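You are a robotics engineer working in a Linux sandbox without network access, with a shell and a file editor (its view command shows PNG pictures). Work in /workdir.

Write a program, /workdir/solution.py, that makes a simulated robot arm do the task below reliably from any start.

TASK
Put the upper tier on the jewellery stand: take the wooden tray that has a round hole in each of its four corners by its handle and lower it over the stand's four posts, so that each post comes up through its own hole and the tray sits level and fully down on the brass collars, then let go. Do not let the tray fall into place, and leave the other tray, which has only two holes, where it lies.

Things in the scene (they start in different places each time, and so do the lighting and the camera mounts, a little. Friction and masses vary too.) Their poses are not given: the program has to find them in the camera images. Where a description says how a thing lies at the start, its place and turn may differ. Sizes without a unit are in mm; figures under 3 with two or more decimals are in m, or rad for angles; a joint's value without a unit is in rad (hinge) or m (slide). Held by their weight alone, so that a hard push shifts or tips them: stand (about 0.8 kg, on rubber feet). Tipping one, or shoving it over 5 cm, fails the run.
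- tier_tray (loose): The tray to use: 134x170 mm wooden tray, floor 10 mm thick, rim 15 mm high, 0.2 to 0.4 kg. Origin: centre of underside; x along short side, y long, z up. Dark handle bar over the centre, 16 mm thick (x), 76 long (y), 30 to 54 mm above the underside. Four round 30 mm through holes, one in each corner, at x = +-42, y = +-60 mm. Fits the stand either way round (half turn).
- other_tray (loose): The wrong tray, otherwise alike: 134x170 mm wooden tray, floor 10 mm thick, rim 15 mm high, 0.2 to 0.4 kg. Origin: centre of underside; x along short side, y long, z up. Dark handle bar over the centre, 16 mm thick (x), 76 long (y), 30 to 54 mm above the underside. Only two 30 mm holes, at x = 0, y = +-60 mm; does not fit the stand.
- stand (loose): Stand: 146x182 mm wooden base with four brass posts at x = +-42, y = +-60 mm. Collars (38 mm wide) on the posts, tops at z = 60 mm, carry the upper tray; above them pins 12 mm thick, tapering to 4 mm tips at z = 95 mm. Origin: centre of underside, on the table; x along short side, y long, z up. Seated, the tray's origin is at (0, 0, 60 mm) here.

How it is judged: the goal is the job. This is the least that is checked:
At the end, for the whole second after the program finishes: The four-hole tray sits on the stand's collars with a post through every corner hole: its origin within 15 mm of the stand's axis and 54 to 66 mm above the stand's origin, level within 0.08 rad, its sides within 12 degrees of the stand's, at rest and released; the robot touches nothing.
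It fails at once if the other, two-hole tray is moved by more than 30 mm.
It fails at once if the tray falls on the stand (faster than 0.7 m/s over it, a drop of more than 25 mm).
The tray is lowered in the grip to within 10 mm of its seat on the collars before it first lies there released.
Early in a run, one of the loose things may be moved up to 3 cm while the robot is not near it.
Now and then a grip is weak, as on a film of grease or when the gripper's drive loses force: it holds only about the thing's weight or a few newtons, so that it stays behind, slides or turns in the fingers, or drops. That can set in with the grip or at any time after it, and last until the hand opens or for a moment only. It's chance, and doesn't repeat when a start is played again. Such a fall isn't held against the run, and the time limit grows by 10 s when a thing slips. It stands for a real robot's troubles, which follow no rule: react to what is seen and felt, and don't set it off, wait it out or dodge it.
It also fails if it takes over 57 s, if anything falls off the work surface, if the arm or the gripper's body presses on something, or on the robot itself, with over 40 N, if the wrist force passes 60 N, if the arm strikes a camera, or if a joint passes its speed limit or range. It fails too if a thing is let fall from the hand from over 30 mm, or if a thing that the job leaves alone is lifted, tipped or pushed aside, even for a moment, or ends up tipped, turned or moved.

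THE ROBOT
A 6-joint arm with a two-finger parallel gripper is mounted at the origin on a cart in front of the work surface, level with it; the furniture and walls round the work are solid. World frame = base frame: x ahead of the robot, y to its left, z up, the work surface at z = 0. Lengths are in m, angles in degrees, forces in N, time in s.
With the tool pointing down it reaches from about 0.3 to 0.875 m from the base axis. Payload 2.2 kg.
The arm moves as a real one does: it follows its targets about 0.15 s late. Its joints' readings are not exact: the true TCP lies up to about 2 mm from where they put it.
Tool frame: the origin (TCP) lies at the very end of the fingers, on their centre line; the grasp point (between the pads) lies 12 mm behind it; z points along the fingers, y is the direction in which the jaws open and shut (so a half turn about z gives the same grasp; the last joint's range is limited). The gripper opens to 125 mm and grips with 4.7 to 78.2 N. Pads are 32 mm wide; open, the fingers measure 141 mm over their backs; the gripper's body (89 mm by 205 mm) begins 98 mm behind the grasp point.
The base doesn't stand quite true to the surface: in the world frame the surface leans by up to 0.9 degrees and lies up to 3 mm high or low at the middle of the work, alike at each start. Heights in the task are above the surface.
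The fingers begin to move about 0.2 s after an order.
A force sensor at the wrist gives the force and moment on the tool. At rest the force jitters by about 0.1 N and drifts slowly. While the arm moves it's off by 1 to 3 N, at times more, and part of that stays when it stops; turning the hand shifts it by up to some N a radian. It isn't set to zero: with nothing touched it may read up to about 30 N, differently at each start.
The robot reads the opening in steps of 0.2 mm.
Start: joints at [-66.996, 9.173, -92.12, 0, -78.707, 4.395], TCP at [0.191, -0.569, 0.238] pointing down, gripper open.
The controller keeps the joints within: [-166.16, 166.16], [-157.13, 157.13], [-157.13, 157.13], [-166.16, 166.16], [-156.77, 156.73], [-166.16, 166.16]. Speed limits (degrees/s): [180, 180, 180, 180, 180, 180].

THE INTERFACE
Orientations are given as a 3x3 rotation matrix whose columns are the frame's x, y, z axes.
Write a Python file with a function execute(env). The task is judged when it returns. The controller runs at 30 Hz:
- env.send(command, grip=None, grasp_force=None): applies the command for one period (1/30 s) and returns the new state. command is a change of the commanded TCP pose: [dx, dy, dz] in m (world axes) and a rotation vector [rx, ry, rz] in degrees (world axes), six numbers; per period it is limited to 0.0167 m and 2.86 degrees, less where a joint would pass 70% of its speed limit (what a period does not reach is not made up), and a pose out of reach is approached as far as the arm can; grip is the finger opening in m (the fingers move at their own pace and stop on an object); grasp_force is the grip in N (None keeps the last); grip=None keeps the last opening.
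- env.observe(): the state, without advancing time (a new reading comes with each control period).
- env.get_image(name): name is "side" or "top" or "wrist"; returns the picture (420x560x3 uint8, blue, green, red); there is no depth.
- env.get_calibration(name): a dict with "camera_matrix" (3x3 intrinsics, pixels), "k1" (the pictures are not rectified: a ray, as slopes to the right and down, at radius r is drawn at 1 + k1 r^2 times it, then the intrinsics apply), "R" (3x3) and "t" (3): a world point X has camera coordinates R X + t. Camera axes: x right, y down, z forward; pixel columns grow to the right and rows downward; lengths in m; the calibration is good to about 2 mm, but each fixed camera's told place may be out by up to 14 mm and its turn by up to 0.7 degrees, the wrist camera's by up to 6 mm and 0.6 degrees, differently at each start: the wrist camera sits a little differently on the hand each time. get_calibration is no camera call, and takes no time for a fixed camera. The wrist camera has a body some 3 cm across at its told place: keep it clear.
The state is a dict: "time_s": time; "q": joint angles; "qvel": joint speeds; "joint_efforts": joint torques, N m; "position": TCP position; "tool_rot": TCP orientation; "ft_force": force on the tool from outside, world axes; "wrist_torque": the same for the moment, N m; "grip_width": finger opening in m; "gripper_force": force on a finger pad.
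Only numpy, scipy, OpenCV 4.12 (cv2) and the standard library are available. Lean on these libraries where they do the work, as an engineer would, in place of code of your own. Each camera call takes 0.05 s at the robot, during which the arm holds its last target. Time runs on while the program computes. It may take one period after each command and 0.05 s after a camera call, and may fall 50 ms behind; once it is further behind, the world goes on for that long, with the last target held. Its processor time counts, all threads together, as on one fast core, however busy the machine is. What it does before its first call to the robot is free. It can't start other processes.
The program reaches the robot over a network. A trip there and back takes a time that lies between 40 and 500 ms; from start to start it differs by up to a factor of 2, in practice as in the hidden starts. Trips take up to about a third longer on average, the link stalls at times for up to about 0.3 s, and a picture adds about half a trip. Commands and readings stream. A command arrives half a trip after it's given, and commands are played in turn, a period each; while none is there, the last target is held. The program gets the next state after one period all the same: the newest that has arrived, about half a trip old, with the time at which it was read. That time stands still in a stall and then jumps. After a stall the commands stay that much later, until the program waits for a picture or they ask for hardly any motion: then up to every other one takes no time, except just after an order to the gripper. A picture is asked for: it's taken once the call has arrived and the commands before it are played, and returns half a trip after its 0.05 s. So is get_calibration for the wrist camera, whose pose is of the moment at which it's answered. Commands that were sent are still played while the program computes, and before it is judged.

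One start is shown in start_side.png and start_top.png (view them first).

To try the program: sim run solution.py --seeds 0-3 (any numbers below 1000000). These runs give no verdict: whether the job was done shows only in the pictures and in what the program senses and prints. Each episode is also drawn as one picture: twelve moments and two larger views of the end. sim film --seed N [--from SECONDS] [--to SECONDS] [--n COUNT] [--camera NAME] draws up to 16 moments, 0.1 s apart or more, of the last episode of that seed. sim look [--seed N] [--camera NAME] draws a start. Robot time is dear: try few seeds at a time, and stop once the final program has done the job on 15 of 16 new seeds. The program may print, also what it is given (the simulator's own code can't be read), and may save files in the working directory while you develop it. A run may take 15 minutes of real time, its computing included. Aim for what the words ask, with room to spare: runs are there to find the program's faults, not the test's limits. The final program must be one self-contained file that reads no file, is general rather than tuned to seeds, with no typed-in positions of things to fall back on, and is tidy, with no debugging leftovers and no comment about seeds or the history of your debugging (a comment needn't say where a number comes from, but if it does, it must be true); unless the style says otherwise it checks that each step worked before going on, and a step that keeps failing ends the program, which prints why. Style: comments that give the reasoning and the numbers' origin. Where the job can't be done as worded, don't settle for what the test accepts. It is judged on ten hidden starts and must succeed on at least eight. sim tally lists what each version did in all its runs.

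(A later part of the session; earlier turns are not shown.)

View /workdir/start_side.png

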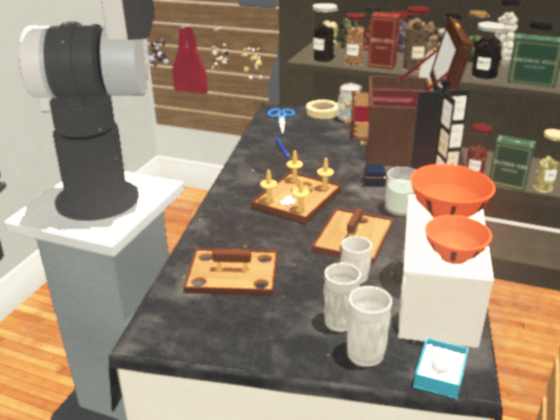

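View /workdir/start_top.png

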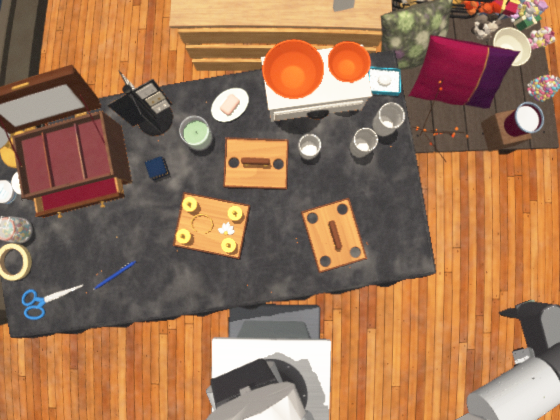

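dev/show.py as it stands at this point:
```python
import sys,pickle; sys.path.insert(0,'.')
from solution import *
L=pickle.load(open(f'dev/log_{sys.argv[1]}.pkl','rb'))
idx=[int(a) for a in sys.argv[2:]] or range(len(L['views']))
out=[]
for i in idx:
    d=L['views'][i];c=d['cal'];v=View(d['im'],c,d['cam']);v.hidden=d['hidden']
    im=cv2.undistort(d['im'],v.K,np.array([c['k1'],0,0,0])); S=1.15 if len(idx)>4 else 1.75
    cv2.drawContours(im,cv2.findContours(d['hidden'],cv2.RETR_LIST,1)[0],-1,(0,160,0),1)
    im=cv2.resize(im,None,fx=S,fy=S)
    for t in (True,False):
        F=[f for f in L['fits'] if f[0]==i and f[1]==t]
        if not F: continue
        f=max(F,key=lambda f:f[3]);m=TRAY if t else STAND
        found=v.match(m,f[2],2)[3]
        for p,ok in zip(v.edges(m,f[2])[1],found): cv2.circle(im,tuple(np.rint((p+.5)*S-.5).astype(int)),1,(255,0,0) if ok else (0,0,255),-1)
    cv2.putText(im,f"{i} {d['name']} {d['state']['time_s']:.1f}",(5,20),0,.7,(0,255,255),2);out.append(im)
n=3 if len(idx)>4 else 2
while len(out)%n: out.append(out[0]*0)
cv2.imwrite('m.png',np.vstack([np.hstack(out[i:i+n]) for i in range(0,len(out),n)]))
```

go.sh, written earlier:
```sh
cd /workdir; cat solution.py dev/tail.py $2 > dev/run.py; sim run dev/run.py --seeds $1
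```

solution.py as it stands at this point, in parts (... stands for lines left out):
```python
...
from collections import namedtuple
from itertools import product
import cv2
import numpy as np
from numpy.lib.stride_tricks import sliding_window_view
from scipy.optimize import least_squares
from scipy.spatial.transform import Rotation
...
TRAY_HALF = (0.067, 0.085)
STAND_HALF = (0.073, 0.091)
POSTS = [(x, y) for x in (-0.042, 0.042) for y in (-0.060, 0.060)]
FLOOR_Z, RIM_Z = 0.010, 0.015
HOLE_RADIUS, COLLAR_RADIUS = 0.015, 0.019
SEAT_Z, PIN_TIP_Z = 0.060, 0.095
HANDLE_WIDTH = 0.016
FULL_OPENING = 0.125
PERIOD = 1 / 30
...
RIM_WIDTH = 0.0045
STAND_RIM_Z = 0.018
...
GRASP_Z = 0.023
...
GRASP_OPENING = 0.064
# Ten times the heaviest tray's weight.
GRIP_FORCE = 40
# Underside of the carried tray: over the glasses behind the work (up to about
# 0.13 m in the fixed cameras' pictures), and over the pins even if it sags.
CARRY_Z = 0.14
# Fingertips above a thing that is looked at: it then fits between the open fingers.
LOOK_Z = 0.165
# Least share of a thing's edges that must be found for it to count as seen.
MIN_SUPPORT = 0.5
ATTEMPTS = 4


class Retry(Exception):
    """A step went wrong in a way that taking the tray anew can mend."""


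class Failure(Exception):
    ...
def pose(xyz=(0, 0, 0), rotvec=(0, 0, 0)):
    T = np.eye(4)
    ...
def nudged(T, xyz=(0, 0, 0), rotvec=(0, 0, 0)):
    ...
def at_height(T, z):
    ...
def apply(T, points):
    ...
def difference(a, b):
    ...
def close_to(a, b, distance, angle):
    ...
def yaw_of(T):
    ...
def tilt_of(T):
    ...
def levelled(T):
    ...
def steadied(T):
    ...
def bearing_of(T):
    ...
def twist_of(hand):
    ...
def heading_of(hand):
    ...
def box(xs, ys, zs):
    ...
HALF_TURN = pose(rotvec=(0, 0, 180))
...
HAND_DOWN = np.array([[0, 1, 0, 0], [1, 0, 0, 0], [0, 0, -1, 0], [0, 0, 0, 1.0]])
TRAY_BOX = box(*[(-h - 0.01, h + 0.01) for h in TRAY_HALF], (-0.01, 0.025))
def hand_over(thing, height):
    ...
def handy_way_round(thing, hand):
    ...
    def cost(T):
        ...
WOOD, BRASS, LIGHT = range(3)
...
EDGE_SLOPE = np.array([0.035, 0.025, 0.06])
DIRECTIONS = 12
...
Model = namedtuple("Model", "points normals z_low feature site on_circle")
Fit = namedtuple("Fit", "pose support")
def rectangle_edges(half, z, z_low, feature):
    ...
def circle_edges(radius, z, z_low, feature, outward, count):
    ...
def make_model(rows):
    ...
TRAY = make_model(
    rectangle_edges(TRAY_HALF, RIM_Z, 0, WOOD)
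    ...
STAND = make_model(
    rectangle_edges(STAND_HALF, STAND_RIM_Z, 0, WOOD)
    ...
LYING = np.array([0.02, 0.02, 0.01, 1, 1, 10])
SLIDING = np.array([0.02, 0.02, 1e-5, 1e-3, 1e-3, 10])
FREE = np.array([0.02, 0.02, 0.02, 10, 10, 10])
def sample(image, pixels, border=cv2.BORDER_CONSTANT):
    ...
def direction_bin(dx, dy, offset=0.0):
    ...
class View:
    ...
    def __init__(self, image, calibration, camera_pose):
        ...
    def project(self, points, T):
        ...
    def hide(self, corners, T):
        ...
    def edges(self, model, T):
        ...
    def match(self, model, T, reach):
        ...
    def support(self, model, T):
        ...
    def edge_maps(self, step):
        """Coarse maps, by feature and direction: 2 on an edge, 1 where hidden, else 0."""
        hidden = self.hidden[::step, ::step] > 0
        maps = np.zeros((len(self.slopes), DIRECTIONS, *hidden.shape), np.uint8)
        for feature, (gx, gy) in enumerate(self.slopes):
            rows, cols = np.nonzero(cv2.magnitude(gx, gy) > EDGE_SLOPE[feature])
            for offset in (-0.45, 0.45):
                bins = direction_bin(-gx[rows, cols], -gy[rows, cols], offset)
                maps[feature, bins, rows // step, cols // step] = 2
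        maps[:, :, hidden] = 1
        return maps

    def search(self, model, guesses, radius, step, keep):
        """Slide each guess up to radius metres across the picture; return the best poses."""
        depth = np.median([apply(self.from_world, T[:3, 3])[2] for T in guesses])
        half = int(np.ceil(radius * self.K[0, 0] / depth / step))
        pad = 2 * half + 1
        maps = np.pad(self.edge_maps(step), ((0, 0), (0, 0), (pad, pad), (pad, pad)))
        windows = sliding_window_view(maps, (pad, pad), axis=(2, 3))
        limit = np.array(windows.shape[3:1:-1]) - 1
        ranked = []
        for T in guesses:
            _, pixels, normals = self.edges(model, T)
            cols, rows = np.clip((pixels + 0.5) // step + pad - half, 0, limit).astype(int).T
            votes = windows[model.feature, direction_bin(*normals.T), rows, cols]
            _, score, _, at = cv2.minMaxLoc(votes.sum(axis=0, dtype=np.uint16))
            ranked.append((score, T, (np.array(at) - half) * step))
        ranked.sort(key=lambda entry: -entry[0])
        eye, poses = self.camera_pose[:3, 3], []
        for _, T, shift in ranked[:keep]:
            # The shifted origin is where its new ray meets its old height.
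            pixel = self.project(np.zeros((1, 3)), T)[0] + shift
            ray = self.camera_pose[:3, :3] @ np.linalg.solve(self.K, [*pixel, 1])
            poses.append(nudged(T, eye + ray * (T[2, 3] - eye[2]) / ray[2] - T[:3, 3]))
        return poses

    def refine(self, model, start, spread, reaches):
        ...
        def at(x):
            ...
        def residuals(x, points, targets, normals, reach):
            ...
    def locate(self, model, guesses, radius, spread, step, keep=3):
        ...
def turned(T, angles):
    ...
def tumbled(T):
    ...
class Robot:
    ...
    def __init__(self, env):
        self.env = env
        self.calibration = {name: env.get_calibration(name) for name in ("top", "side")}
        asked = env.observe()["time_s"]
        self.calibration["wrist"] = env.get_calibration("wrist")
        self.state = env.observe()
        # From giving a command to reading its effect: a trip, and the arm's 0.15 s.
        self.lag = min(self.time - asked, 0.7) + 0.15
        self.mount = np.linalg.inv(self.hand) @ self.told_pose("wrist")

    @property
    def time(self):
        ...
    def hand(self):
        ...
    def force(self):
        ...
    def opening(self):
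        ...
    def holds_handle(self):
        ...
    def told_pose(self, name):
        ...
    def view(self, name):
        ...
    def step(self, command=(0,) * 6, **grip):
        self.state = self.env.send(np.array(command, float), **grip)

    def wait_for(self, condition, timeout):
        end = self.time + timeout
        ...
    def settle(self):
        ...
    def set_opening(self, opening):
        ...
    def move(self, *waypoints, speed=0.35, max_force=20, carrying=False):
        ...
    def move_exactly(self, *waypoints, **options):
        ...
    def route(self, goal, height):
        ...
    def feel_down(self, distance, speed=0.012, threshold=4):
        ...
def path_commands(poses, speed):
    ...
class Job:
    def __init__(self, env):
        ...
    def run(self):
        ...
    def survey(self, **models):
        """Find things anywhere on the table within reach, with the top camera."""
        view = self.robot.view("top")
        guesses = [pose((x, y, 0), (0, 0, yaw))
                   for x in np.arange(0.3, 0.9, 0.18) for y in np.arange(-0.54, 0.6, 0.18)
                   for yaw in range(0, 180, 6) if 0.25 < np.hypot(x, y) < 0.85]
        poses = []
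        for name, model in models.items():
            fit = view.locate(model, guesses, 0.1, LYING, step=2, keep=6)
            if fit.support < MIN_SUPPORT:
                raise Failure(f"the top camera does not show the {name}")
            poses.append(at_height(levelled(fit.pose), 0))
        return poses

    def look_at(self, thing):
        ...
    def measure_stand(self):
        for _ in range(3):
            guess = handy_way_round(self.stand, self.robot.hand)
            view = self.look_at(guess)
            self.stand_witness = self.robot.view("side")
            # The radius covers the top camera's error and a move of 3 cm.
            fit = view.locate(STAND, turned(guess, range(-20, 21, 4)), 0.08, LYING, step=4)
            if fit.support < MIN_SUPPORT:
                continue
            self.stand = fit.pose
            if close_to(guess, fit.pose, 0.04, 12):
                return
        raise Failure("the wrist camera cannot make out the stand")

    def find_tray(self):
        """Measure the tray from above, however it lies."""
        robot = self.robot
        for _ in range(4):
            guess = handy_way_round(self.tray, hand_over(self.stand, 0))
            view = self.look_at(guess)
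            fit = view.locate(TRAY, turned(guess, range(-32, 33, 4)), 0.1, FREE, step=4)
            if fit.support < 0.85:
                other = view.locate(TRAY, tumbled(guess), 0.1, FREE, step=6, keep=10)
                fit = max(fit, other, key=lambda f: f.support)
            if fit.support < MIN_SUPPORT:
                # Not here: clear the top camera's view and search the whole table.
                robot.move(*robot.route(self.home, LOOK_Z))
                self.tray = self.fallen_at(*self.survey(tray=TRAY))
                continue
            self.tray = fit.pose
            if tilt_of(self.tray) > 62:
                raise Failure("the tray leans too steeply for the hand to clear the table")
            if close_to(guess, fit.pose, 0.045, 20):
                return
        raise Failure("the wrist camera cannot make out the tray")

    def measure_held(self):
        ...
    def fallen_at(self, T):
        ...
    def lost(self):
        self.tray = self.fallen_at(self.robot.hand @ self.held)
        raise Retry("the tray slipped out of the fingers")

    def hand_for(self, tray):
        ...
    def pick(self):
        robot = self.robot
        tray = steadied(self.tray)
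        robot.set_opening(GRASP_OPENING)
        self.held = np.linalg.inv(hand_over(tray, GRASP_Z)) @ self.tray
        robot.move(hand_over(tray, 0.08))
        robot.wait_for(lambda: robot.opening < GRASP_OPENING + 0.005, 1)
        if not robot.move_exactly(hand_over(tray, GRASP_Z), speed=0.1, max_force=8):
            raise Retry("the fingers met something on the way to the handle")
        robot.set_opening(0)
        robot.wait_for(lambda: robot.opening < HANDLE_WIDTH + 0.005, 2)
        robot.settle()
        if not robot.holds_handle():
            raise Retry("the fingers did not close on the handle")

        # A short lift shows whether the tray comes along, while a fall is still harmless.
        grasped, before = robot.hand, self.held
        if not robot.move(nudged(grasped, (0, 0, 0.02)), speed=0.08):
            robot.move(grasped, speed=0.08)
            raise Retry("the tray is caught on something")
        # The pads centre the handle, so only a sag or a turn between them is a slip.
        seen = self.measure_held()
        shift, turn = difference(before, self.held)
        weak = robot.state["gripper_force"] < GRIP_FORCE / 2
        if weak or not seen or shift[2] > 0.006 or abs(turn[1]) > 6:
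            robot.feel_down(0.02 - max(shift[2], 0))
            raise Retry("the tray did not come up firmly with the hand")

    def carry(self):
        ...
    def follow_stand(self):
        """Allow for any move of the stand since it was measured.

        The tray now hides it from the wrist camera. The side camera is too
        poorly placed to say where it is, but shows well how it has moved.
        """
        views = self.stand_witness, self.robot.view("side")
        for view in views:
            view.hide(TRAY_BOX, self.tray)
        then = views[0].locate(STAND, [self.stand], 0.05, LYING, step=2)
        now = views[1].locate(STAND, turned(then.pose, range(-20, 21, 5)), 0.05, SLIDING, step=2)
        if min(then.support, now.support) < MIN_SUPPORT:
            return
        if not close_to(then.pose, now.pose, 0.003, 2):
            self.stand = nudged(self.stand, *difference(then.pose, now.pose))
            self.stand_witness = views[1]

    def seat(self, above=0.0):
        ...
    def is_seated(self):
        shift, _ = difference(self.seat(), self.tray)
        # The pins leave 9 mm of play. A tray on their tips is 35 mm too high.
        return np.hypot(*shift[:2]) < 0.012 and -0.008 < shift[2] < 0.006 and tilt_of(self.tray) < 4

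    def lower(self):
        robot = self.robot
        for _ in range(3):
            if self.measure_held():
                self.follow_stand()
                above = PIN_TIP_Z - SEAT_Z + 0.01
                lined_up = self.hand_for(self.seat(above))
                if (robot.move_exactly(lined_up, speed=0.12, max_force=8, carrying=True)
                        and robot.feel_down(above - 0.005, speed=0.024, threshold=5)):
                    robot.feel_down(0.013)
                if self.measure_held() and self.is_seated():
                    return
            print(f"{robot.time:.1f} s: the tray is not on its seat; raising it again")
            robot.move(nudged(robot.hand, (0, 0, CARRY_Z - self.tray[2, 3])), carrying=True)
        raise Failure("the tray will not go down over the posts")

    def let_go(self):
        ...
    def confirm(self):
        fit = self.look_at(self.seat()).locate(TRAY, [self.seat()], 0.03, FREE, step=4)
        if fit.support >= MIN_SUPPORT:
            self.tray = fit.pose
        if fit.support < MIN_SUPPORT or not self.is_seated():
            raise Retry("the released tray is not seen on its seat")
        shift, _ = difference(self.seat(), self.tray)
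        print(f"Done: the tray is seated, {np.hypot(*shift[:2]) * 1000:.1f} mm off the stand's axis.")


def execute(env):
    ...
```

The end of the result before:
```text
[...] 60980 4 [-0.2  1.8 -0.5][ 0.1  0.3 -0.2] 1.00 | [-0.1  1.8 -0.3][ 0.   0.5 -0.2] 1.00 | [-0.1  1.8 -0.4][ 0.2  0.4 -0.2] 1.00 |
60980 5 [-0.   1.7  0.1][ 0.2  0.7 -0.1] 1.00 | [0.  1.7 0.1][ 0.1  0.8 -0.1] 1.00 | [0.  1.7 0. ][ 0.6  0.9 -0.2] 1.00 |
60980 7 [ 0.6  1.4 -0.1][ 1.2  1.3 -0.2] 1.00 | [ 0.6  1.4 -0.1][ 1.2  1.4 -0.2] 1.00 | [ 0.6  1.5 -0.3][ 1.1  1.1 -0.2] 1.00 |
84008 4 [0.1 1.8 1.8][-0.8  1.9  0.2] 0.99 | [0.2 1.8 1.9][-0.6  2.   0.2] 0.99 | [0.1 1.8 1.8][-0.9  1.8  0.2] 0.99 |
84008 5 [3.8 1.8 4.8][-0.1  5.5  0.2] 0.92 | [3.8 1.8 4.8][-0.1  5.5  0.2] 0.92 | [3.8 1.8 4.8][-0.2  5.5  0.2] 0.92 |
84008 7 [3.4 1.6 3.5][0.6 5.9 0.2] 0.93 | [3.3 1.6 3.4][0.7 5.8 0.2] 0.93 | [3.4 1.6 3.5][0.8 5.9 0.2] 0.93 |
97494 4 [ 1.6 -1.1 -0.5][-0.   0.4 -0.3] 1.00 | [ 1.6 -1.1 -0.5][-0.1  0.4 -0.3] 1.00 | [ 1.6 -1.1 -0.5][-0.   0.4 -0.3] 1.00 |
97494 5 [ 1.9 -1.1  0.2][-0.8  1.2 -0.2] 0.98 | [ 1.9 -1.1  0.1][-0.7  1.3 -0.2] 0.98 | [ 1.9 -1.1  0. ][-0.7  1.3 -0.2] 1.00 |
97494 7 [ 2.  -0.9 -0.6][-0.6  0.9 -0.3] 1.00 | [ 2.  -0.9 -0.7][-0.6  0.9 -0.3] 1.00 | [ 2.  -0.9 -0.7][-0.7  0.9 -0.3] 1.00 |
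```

```bash
cd /workdir; python3 - <<'E'
s=open('solution.py').read()
def rep(a,b):
    global s
    assert s.count(a)==1,a
    s=s.replace(a,b)
rep('''        """Coarse maps, by feature and direction: 2 on an edge, 1 where hidden, else 0."""''','''        """Coarse maps of votes, by feature and direction: 6 on an edge, 1 where hidden."""''')
rep("cols // step] = 2","cols // step] = 6")
open('solution.py','w').write(s)
E
cat > dev/t6.py <<'E'
exec(open('dev/t5.py').read().split('held=np')[0])
for i in (7,9):
    v,h=V(L,i);g=j.fallen_at(h@np.linalg.inv(HAND_DOWN))
    for T in v.search(TRAY,tumbled(g),.1,6,12):
        f=v.refine(TRAY,T,FREE,(12,7,2,2));print(T[:3,3]*1e3,round(tilt_of(T)),f.pose[:3,3]*1e3,round(yaw_of(f.pose)),round(tilt_of(f.pose)),round(f.support,2))
E
python3 dev/t6.py
```

```text
[ 485.8 -242.4   60. ] [ 474.3 -198.3   61.5] -179.84360286371623 46.71095097262466 0.7282562343414184 1.8301503658294678
[ 467.5 -221.4   60. ] [ 474.6 -197.7   59.2] -179.75661783228998 46.63317202696222 0.7839294959021854 1.6470255851745605
[ 474.8 -189.8   40. ] 53 [ 474.3 -198.3   61.5] -180 47 0.73
[ 495.8 -292.7   65. ] 13 [ 494.7 -290.9   61.6] 178 23 0.49
[ 495.4 -288.6   65. ] 17 [ 494.1 -290.5   36.7] -180 1 0.38
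[ 476.6 -202.5   65. ] 53 [ 474.3 -198.3   61.6] -180 47 0.73
[ 471.7 -198.3   65. ] 58 [ 473.2 -194.3   59.3] -180 52 0.41
[ 481.4 -163.4   40. ] 72 [ 478.1 -162.6   45.8] -176 67 0.45
[ 475.3 -152.3   10. ] 72 [ 463.6 -149.9   12.3] 180 67 0.41
[ 474.8 -189.8   40. ] 58 [ 474.4 -186.9   43.4] -180 52 0.43
[ 476.1 -197.9   65. ] 58 [ 474.6 -198.3   62.2] -178 49 0.55
[ 475.3 -152.3   10. ] 72 [ 473.4 -149.    15.4] 179 68 0.44
[ 479.6 -189.3   40. ] 53 [ 474.8 -184.6   41.4] 179 50 0.49
[ 495.8 -292.7   65. ] 22 [ 494.8 -294.4   44.7] -179 11 0.49
[ 477.9 -199.5   65. ] 50 [ 474.6 -197.7   59.2] -180 47 0.78
[ 473.6 -189.    40. ] 50 [ 474.7 -196.8   57.7] -180 47 0.78
[ 473.6 -189.    40. ] 50 [ 474.6 -197.8   59.9] -180 47 0.78
[ 485.2 -208.4   90. ] 50 [ 486.5 -211.3   99.7] 179 51 0.48
[ 483.4 -180.6   10. ] 50 [ 484.2 -174.8    4.8] -179 49 0.41
[ 467.3 -161.4   10. ] 71 [ 470.6 -156.1   13.5] -168 68 0.37
[ 482.3 -203.5   65. ] 50 [ 474.5 -197.6   58.9] -180 47 0.78
[ 473.5 -195.6   65. ] 57 [ 474.8 -196.4   60.7] -177 49 0.57
[ 480.7 -164.9   40. ] 71 [ 498.4 -160.    43.6] -169 71 0.31
[ 477.  -174.7   40. ] 64 [ 478.1 -171.5   40.9] 171 63 0.4
[ 493.1 -179.9   10. ] 50 [ 482.  -175.1    5.4] -180 49 0.43
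[ 480.9 -200.9   90. ] 57 [ 474.6 -199.5   73.1] -170 53 0.39
```

```bash
cd /workdir; python3 - <<'E'
s=open('solution.py').read()
def rep(a,b):
    global s
    assert s.count(a)==1,a
    s=s.replace(a,b)
rep("""# Least share of a thing's edges that must be found for it to count as seen.
MIN_SUPPORT = 0.5
""","""# Least share of a thing's edges that must be found for it to count as seen. In wrist
# pictures right fits reach 0.7 to 1 and wrong ones 0.5. The fixed cameras see less.
MIN_SUPPORT, MIN_SUPPORT_FAR = 0.6, 0.5
""")
rep("""keep=6)
            if fit.support < MIN_SUPPORT:""","""keep=6)
            if fit.support < MIN_SUPPORT_FAR:""")
rep("if min(then.support, now.support) < MIN_SUPPORT:","if min(then.support, now.support) < MIN_SUPPORT_FAR:")
open('solution.py','w').write(s)
E
sh dev/go.sh 11-13 dev/drop_b.py
```

```text
seed 11: ran (29.28 s, 0.82 s of it while the program computed)
  peaks (forces smoothed over 0.04 s; joint_speed as a share of its limit): {'wrist_N': 7.54, 'joint_speed': 0.54}
  printed:
    [  0.2] survey  sup 1.00 1.00
    [  2.8] measure_stand [ 494.  -289.8    4.3] yaw -179.7 tilt 0.1 sup 0.89
    [  5.6] find_tray [418.4 168.1   0.6] yaw -125.4 tilt 0.6 sup 1.00
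    [  9.3] measure_held [415.5 165.2  20.5] yaw -125.3 tilt 0.7 held [-0.3  2.7 21.5] w 15.8 gf 40 Fz -6.7 sup 1.00
    DROP 11.175
    11.9 s: the tray slipped out of the fingers
    [ 14.6] find_tray [ 476.6 -201.2   59.9] yaw 179.9 tilt 46.6 sup 0.92
    [ 18.4] measure_held [ 472.6 -202.1   79.7] yaw -178.4 tilt 47.3 held [ 0.5  2.9 22.9] w 15.8 gf 40 Fz -7.1 sup 0.92
    [ 20.9] measure_held [ 495.4 -289.3  141.2] yaw -179.7 tilt 1.9 held [ 0.6  2.8 23.1] w 15.8 gf 40 Fz -6.6 sup 0.95
    [ 21.1] follow_stand [ 494.  -289.8    4.3] yaw -179.7 tilt 0.1 sup 0.85 0.81
    [ 25.2] measure_held [ 495.4 -290.6   61.3] yaw -179.6 tilt 0.8 held [ 0.8  2.2 22.4] w 15.8 gf 40 Fz 2.3 sup 1.00
    Done: the tray is seated, 3.0 mm off the stand's axis.
    [ 27.9] confirm [ 494.  -292.8   64.3] yaw -179.7 tilt 3.5 sup 0.95
    log 40198
seed 12: ran (36.68 s, 1.17 s of it while the program computed)
  peaks (forces smoothed over 0.04 s; joint_speed as a share of its limit): {'wrist_N': 11.27, 'joint_speed': 0.54}
  printed:
    [  0.2] survey  sup 1.00 1.00
    [  5.0] measure_stand [442.2 261.1  10.1] yaw -178.7 tilt 0.7 sup 0.97
    [  6.8] find_tray [452.1 -37.    6.2] yaw 139.2 tilt 0.8 sup 1.00
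    [ 10.4] measure_held [452.8 -37.2  25.6] yaw 139.2 tilt 0.6 held [-0.4 -0.7 22.8] w 15.8 gf 40 Fz -5.0 sup 1.00
    DROP 11.7
    12.4 s: the tray slipped out of the fingers
    [ 19.2] survey  sup 1.00
    [ 22.7] find_tray [442.1 141.7  43.9] yaw -178.4 tilt 28.0 sup 0.53 1.00 0.95
    [ 26.4] measure_held [441.9 142.4  63.8] yaw -178.6 tilt 27.7 held [-1.3 -1.1 22. ] w 15.8 gf 40 Fz -4.6 sup 1.00
    [ 28.5] measure_held [443.  260.8 141.7] yaw -178.6 tilt 1.1 held [-1.3 -1.  21.5] w 15.8 gf 40 Fz -4.8 sup 0.97
    [ 28.7] follow_stand [442.2 261.1  10.1] yaw -178.7 tilt 0.7 sup 0.85 0.83
    [ 32.6] measure_held [443.9 261.8  68. ] yaw -178.7 tilt 1.9 held [-1.2 -1.4 20.8] w 16.0 gf 40 Fz 8.3 sup 1.00
    Done: the tray is seated, 2.8 mm off the stand's axis.
    [ 35.4] confirm [445.  261.4  67.5] yaw -178.9 tilt 0.6 sup 1.00
    log 94218
seed 13: ran (48.59 s, 2.64 s of it while the program computed)
  peaks (forces smoothed over 0.04 s; joint_speed as a share of its limit): {'wrist_N': 4.97, 'joint_speed': 0.56}
  printed:
    [  0.1] survey  sup 1.00 1.00
    [  4.6] measure_stand [387.4 191.    8.4] yaw -169.3 tilt 0.4 sup 0.82
    [  6.6] find_tray [576.3 -44.8   7.4] yaw -104.5 tilt 0.6 sup 1.00
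    [ 10.5] measure_held [573.7 -48.2  25.8] yaw -104.6 tilt 1.3 held [-0.3  3.7 23. ] w 15.8 gf 40 Fz 1.9 sup 1.00
    DROP 11.8667
    12.9 s: the tray slipped out of the fingers
    [ 19.7] survey  sup 0.76
    [ 29.1] survey  sup 0.76
    [ 38.1] survey  sup 0.76
    [ 47.1] survey  sup 0.76
    [ 47.1] find_tray [408.8 211.1  60. ] yaw 6.8 tilt 30.0 sup 0.47 0.76 0.54 0.76 0.52 0.76 0.53 0.76
    Stopped: the wrist camera cannot make out the tray.
    log 34955
seed 11 drawn, picture: /workdir/pics/film_15_11.png
seed 12 drawn, picture: /workdir/pics/film_15_12.png
seed 13 drawn, picture: /workdir/pics/film_15_13.png
3 run
```

```bash
cd /workdir; python3 dev/show.py 34955 5 6 7 8; cp m.png m2.png; python3 dev/show.py 94218 5 6 7 8; cp m.png m3.png;  python3 dev/show.py 40198 9 10
```

View /workdir/m2.png

View /workdir/m3.png

View /workdir/m.png

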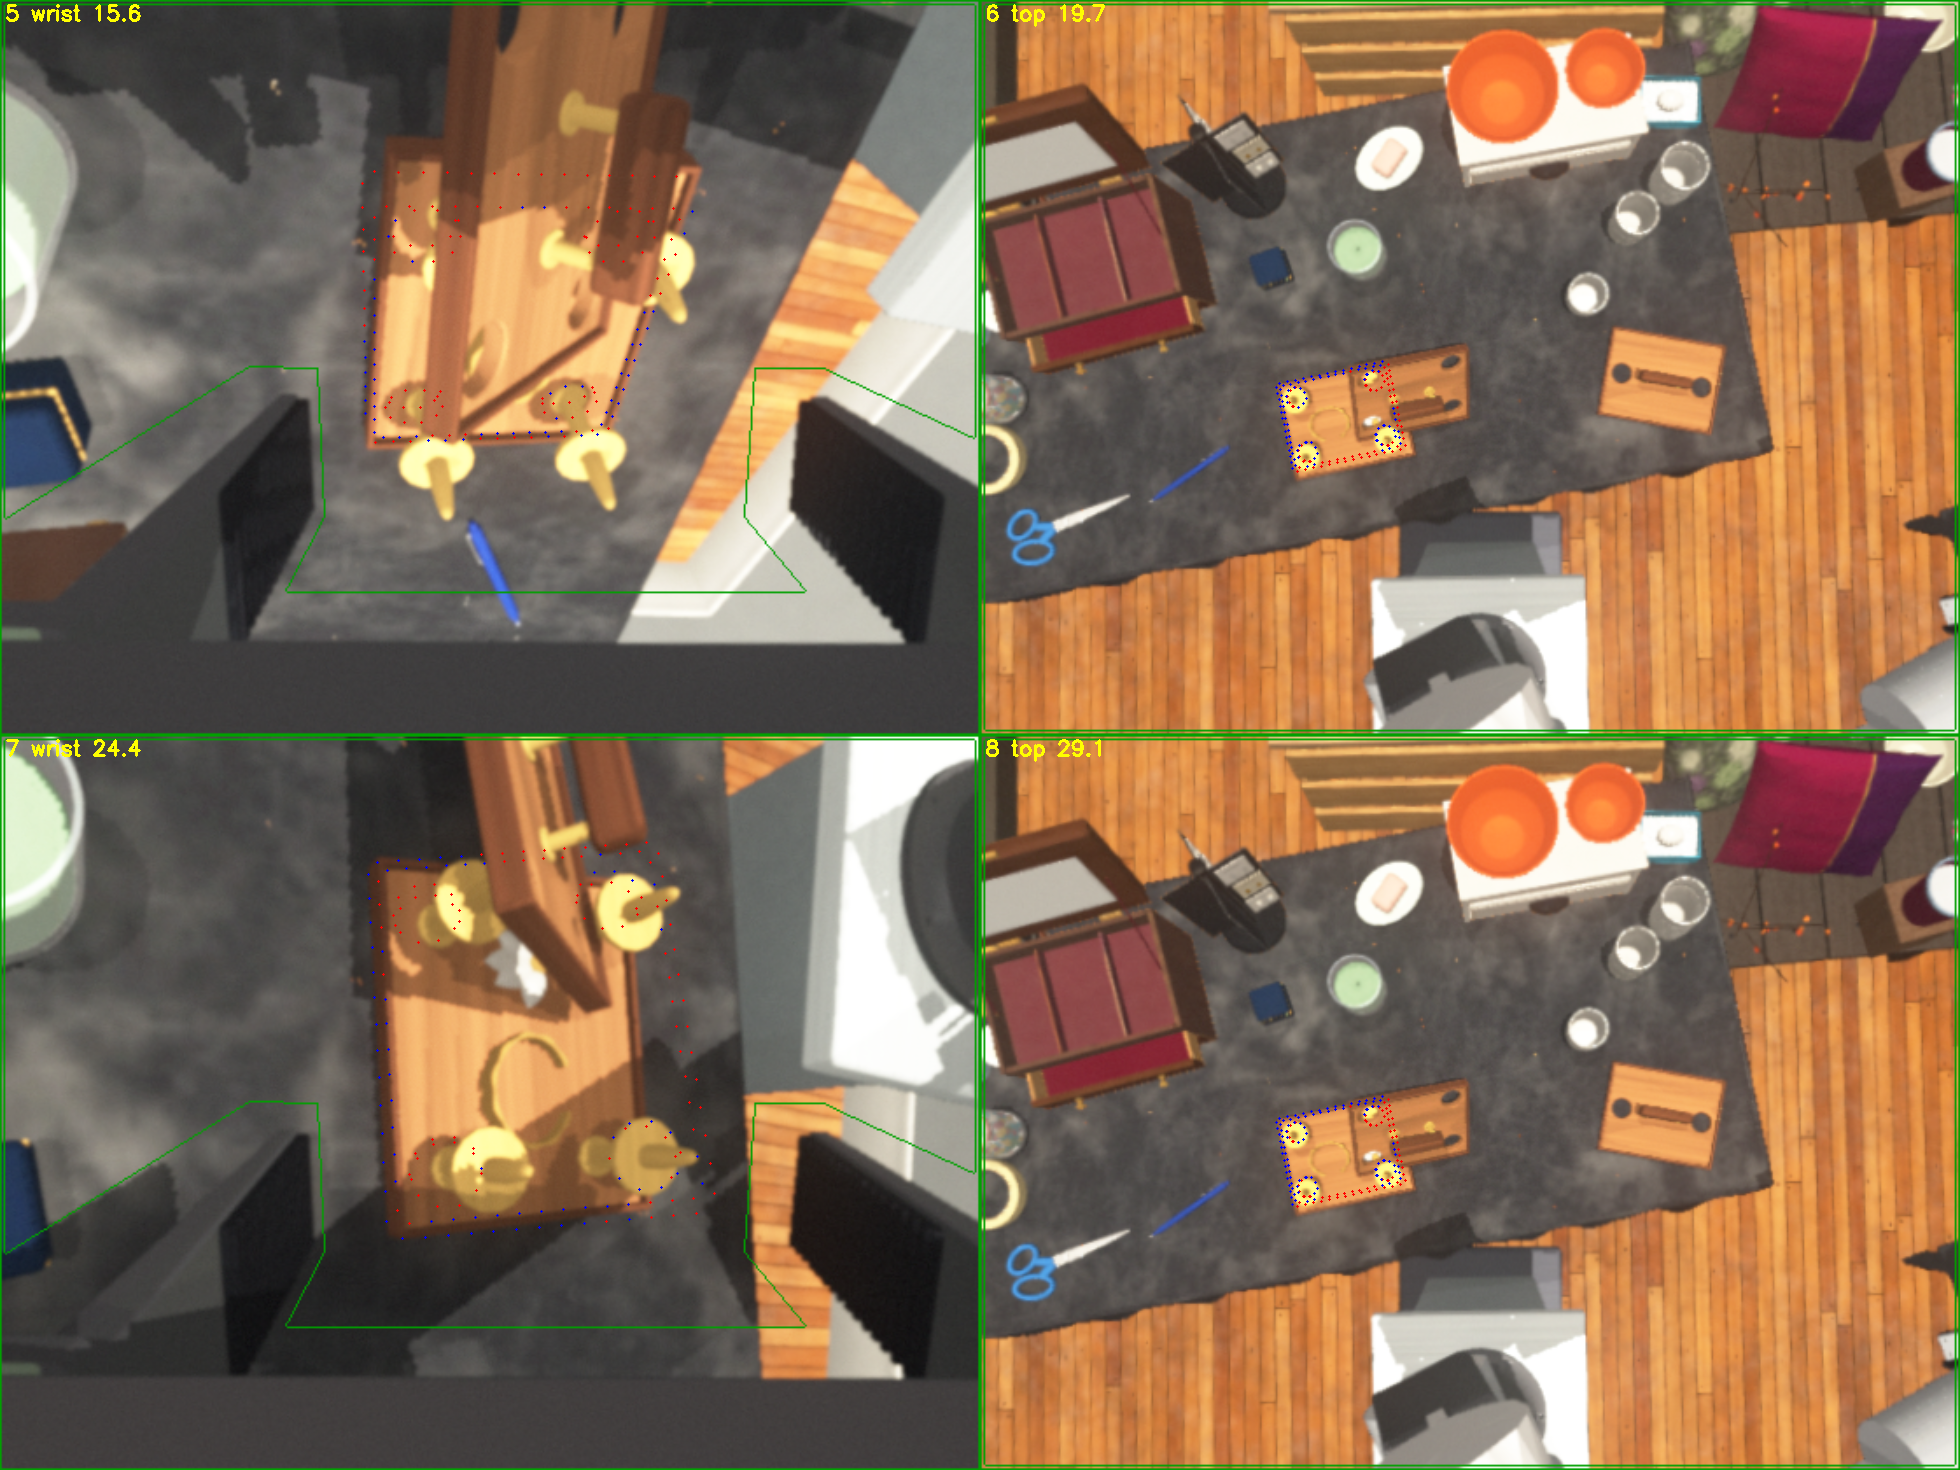

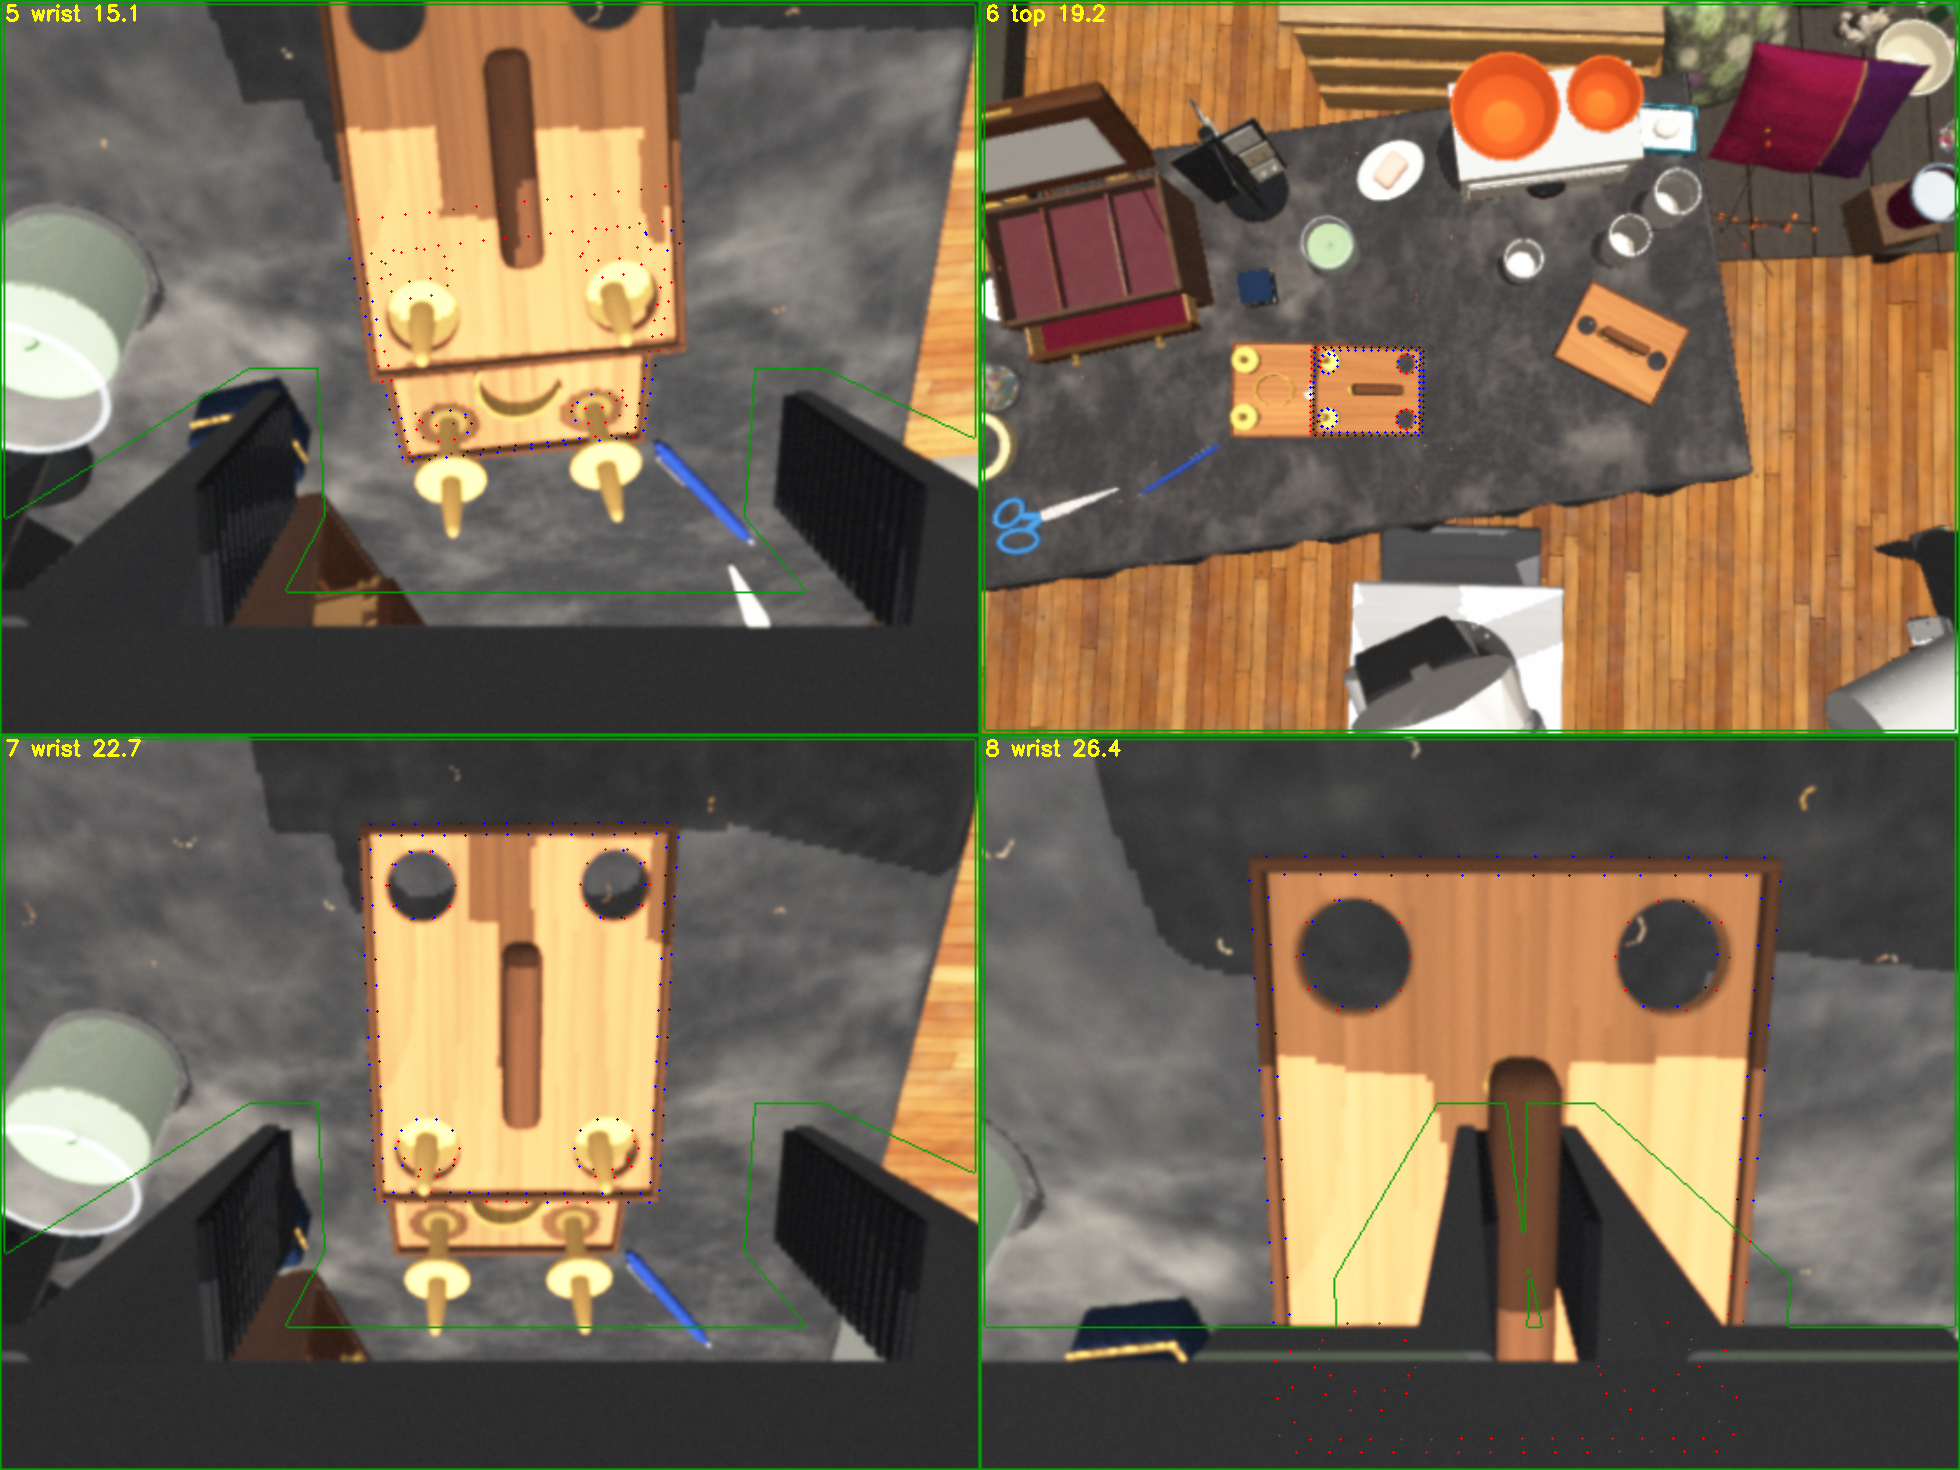

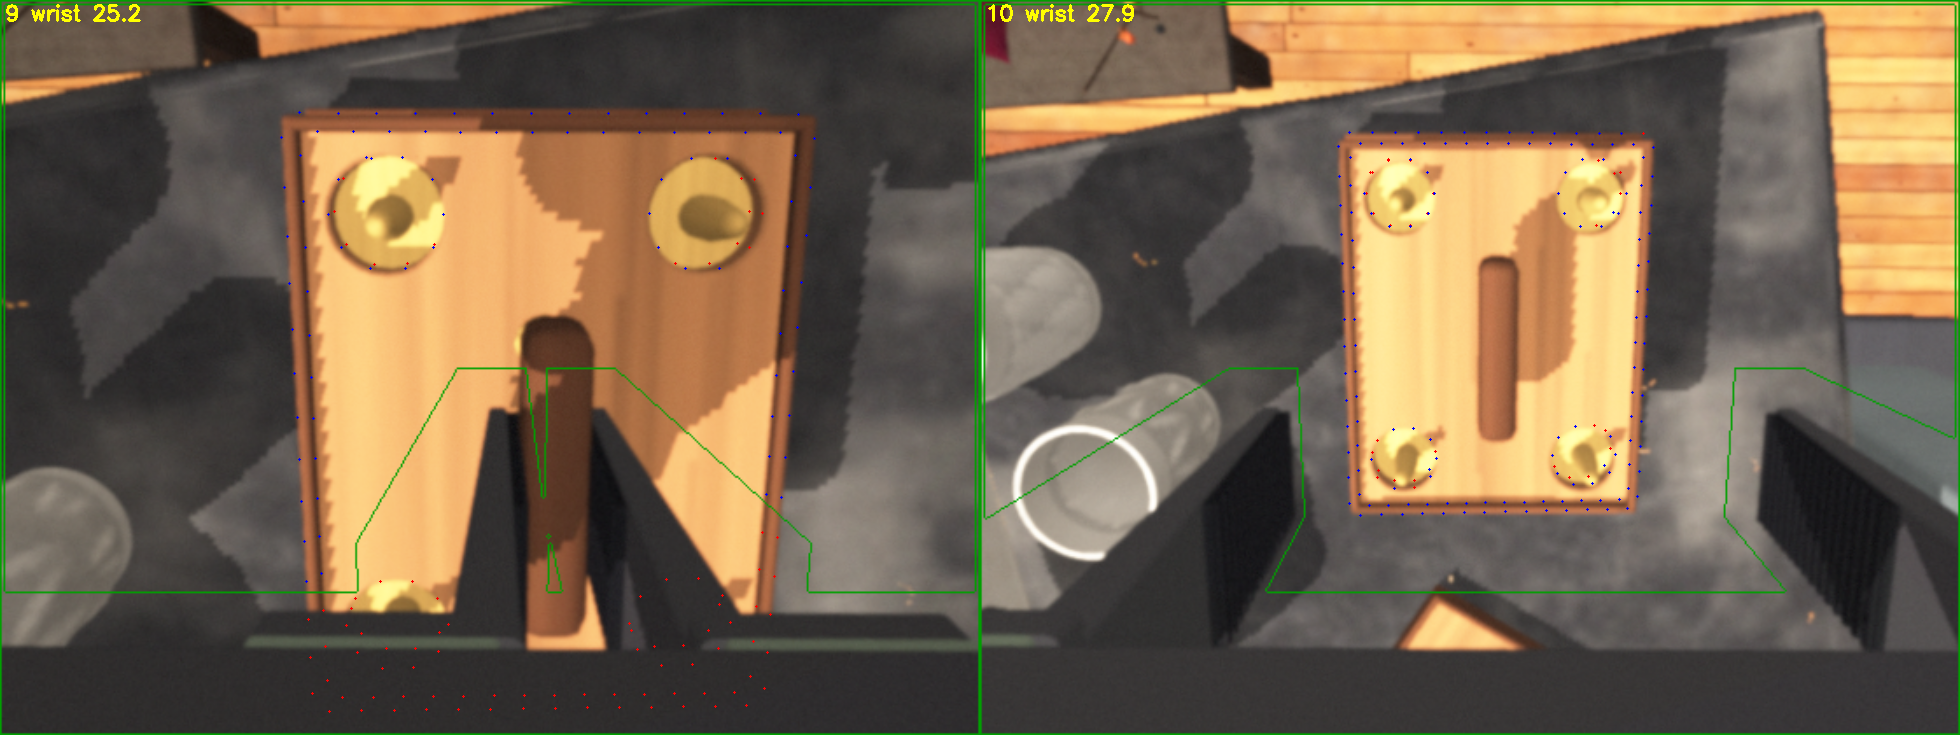

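```bash
cd /workdir; python3 - <<'E'
s=open('solution.py').read()
def rep(a,b):
    global s
    assert s.count(a)==1,a
    s=s.replace(a,b)
rep("""        maps = np.pad(self.edge_maps(step), ((0, 0), (0, 0), (pad, pad), (pad, pad)))
""","""        maps = np.pad(self.edge_maps(step), ((0, 0), (0, 0), (pad, pad), (pad, pad)),
                      constant_values=1)
""")
rep("""        self.mount = np.linalg.inv(self.hand) @ self.told_pose("wrist")
""","""        self.mount = np.linalg.inv(self.hand) @ self.told_pose("wrist")
        self.last_holding = self.hand   # where the hand last had the handle
""")
rep("""        self.state = self.env.send(np.array(command, float), **grip)
""","""        self.state = self.env.send(np.array(command, float), **grip)
        if self.holds_handle():
            self.last_holding = self.hand
""")
rep("self.fallen_at(self.robot.hand @ self.held)","self.fallen_at(self.robot.last_holding @ self.held)")
rep("""        # The pins leave 9 mm of play. A tray on their tips is 35 mm too high.
        return np.hypot(*shift[:2]) < 0.012 and -0.008 < shift[2] < 0.006 and tilt_of(self.tray) < 4
""","""        # The pins leave 9 mm of play, and heights are measured to about 3 mm. A tray
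        # caught on a pin's tip is either 35 mm too high or leans by over 12 degrees.
        return (np.hypot(*shift[:2]) < 0.012 and -0.008 < shift[2] < 0.006
                and tilt_of(self.tray) < 5)
""")
rep("""        fit = self.look_at(self.seat()).locate(TRAY, [self.seat()], 0.03, FREE, step=4)
""","""        # From 35 mm further back the tray hides the base, whose edge would blur its own.
        view = self.look_at(self.seat() @ pose((0, -0.035, 0)))
        fit = view.locate(TRAY, [self.seat()], 0.03, FREE, step=4)
""")
rep("if not robot.move(nudged(grasped, (0, 0, 0.02)), speed=0.08):","if not robot.move(nudged(grasped, (0, 0, 0.02)), speed=0.08, max_force=12):")
rep("""        for _ in range(4):
            guess = handy_way_round(self.tray""","""        for _ in range(3):
            guess = handy_way_round(self.tray""")
open('solution.py','w').write(s)
E
sh dev/go.sh 1; sh dev/go.sh 14-15 dev/drop_d.py; sh dev/go.sh 16 dev/drop_a.py
```

```text
seed 1: ran (22.26 s, 0.63 s of it while the program computed)
  peaks (forces smoothed over 0.04 s; joint_speed as a share of its limit): {'wrist_N': 7.1, 'joint_speed': 0.37}
  printed:
    [  0.1] survey  sup 1.00 1.00
    [  4.7] measure_stand [412.4 199.9   5.8] yaw -178.5 tilt 0.6 sup 0.91
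    [  7.3] find_tray [ 419.6 -343.3    3.1] yaw 96.7 tilt 1.7 sup 1.00
    [ 11.0] measure_held [ 419.9 -346.7   22.2] yaw 96.9 tilt 1.0 held [-0.5 -3.9 22.6] w 15.8 gf 40 Fz -6.7 sup 1.00
    [ 14.4] measure_held [412.3 198.9 136.2] yaw -178.6 tilt 0.4 held [-0.9 -3.8 26.8] w 15.8 gf 40 Fz -6.6 sup 0.87
    [ 14.5] follow_stand [412.4 199.9   5.8] yaw -178.5 tilt 0.6 sup 0.87 0.81
    [ 18.4] measure_held [414.  200.3  63.4] yaw -178.5 tilt 0.3 held [-0.6 -4.  26.6] w 15.8 gf 40 Fz 3.9 sup 0.97
    Done: the tray is seated, 2.4 mm off the stand's axis.
    [ 20.9] confirm [414.7 200.4  63.7] yaw -178.6 tilt 0.5 sup 1.00
    log 31979
seed 1 drawn, picture: /workdir/pics/film_16_1.png
1 run
seed 14: ran (32.31 s, 1.06 s of it while the program computed)
  peaks (forces smoothed over 0.04 s; joint_speed as a share of its limit): {'wrist_N': 8.66, 'joint_speed': 0.62}
  printed:
    [  0.2] survey  sup 1.00 1.00
    [  4.8] measure_stand [478.5 242.9   6.6] yaw 165.0 tilt 0.8 sup 0.88
    [  7.4] find_tray [ 464.9 -265.5    3.2] yaw 150.1 tilt 0.8 sup 1.00
    [ 11.1] measure_held [ 463.6 -263.8   22.7] yaw 150.1 tilt 0.8 held [-1.2  1.2 22.2] w 15.8 gf 40 Fz -4.6 sup 1.00
    DROP 12.9
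    13.7 s: the tray slipped out of the fingers
    [ 18.4] find_tray [449.5  87.3  39.7] yaw 148.4 tilt 14.4 sup 0.75 0.88
    [ 22.0] measure_held [447.6  88.3  59.3] yaw 148.2 tilt 12.9 held [-0.7  1.4 21.6] w 15.8 gf 40 Fz -4.8 sup 0.89
    [ 24.2] measure_held [479.  243.1 140.7] yaw 165.0 tilt 1.4 held [-0.6  1.4 21.8] w 15.8 gf 40 Fz -5.0 sup 0.92
    [ 24.4] follow_stand [476.4 250.9   6.6] yaw 161.4 tilt 0.9 sup 0.73 0.71
    [ 28.2] measure_held [477.2 250.7  64.3] yaw 161.3 tilt 0.2 held [-0.1  1.1 21.5] w 15.8 gf 40 Fz 4.2 sup 0.95
    Done: the tray is seated, 2.2 mm off the stand's axis.
    [ 31.0] confirm [478.4 250.   65.2] yaw 161.3 tilt 1.2 sup 1.00
    log 96696
seed 15: ran (30.01 s, 1.0 s of it while the program computed)
  peaks (forces smoothed over 0.04 s; joint_speed as a share of its limit): {'wrist_N': 6.04, 'joint_speed': 0.55}
  printed:
    [  0.2] survey  sup 1.00 1.00
    [  3.0] measure_stand [ 456.9 -230.9    8.8] yaw -168.3 tilt 0.7 sup 0.92
    [  5.4] find_tray [480.8 194.9   7.9] yaw -94.4 tilt 0.3 sup 1.00
    [  9.4] measure_held [481.6 199.1  26.5] yaw -94.5 tilt 0.9 held [ 1.5 -5.4 22.9] w 15.8 gf 40 Fz -0.6 sup 1.00
    DROP 10.85
    11.7 s: the tray slipped out of the fingers
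    [ 16.2] find_tray [398.2 -48.8  18. ] yaw -128.6 tilt 7.6 sup 0.92 0.96
    [ 19.9] measure_held [401.5 -45.6  38. ] yaw -128.6 tilt 8.0 held [ 1.1 -5.2 22.1] w 15.8 gf 40 Fz -0.5 sup 0.95
    [ 22.0] measure_held [ 458.  -230.3  141.1] yaw -168.2 tilt 0.2 held [ 1.2 -5.3 22.3] w 15.8 gf 40 Fz -0.1 sup 0.90
    [ 22.2] follow_stand [ 456.9 -230.9    8.8] yaw -168.3 tilt 0.7 sup 0.93 0.89
    [ 25.9] measure_held [ 458.2 -231.5   67.3] yaw -168.3 tilt 0.4 held [ 1.1 -5.6 22.5] w 15.8 gf 40 Fz 9.4 sup 1.00
    Done: the tray is seated, 1.4 mm off the stand's axis.
    [ 28.7] confirm [ 458.2 -230.3   66. ] yaw -168.3 tilt 0.4 sup 1.00
    log 22921
seed 14 drawn, picture: /workdir/pics/film_18_14.png
seed 15 drawn, picture: /workdir/pics/film_18_15.png
2 run
seed 16: ran (28.52 s, 1.03 s of it while the program computed)
  peaks (forces smoothed over 0.04 s; joint_speed as a share of its limit): {'wrist_N': 6.92, 'joint_speed': 0.41}
  printed:
    [  0.2] survey  sup 1.00 1.00
    [  4.8] measure_stand [486.  261.1   9.3] yaw -173.4 tilt 0.4 sup 0.89
    [  6.7] find_tray [488.2  -7.9   6.2] yaw -144.1 tilt 0.4 sup 1.00
    [ 10.6] measure_held [487.6  -7.5  25.7] yaw -144.1 tilt 0.1 held [ 0.3 -0.5 22.1] w 15.8 gf 40 Fz 1.1 sup 1.00
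    DROP 11.8917
    12.7 s: the tray slipped out of the fingers
    [ 14.8] find_tray [486.9 228.8  88.8] yaw -172.7 tilt 17.6 sup 0.79
    [ 18.9] measure_held [486.3 229.6 110.8] yaw -172.6 tilt 17.7 held [ 0.1 -0.6 19.6] w 15.8 gf 40 Fz 2.3 sup 1.00
    [ 20.5] measure_held [485.9 261.5 140.6] yaw -173.3 tilt 0.3 held [ 0.2 -0.5 19.8] w 15.8 gf 40 Fz 1.1 sup 0.97
    [ 20.7] follow_stand [486.3 257.8   9.3] yaw -173.6 tilt 0.4 sup 0.93 0.90
    [ 24.5] measure_held [487.3 257.7  66.7] yaw -173.7 tilt 0.4 held [ 0.5 -0.8 19.7] w 15.8 gf 40 Fz 11.1 sup 1.00
    Done: the tray is seated, 0.8 mm off the stand's axis.
    [ 27.2] confirm [487.1 257.7  67. ] yaw -173.7 tilt 0.3 sup 0.96
    log 44631
seed 16 drawn, picture: /workdir/pics/film_19_16.png
1 run
```

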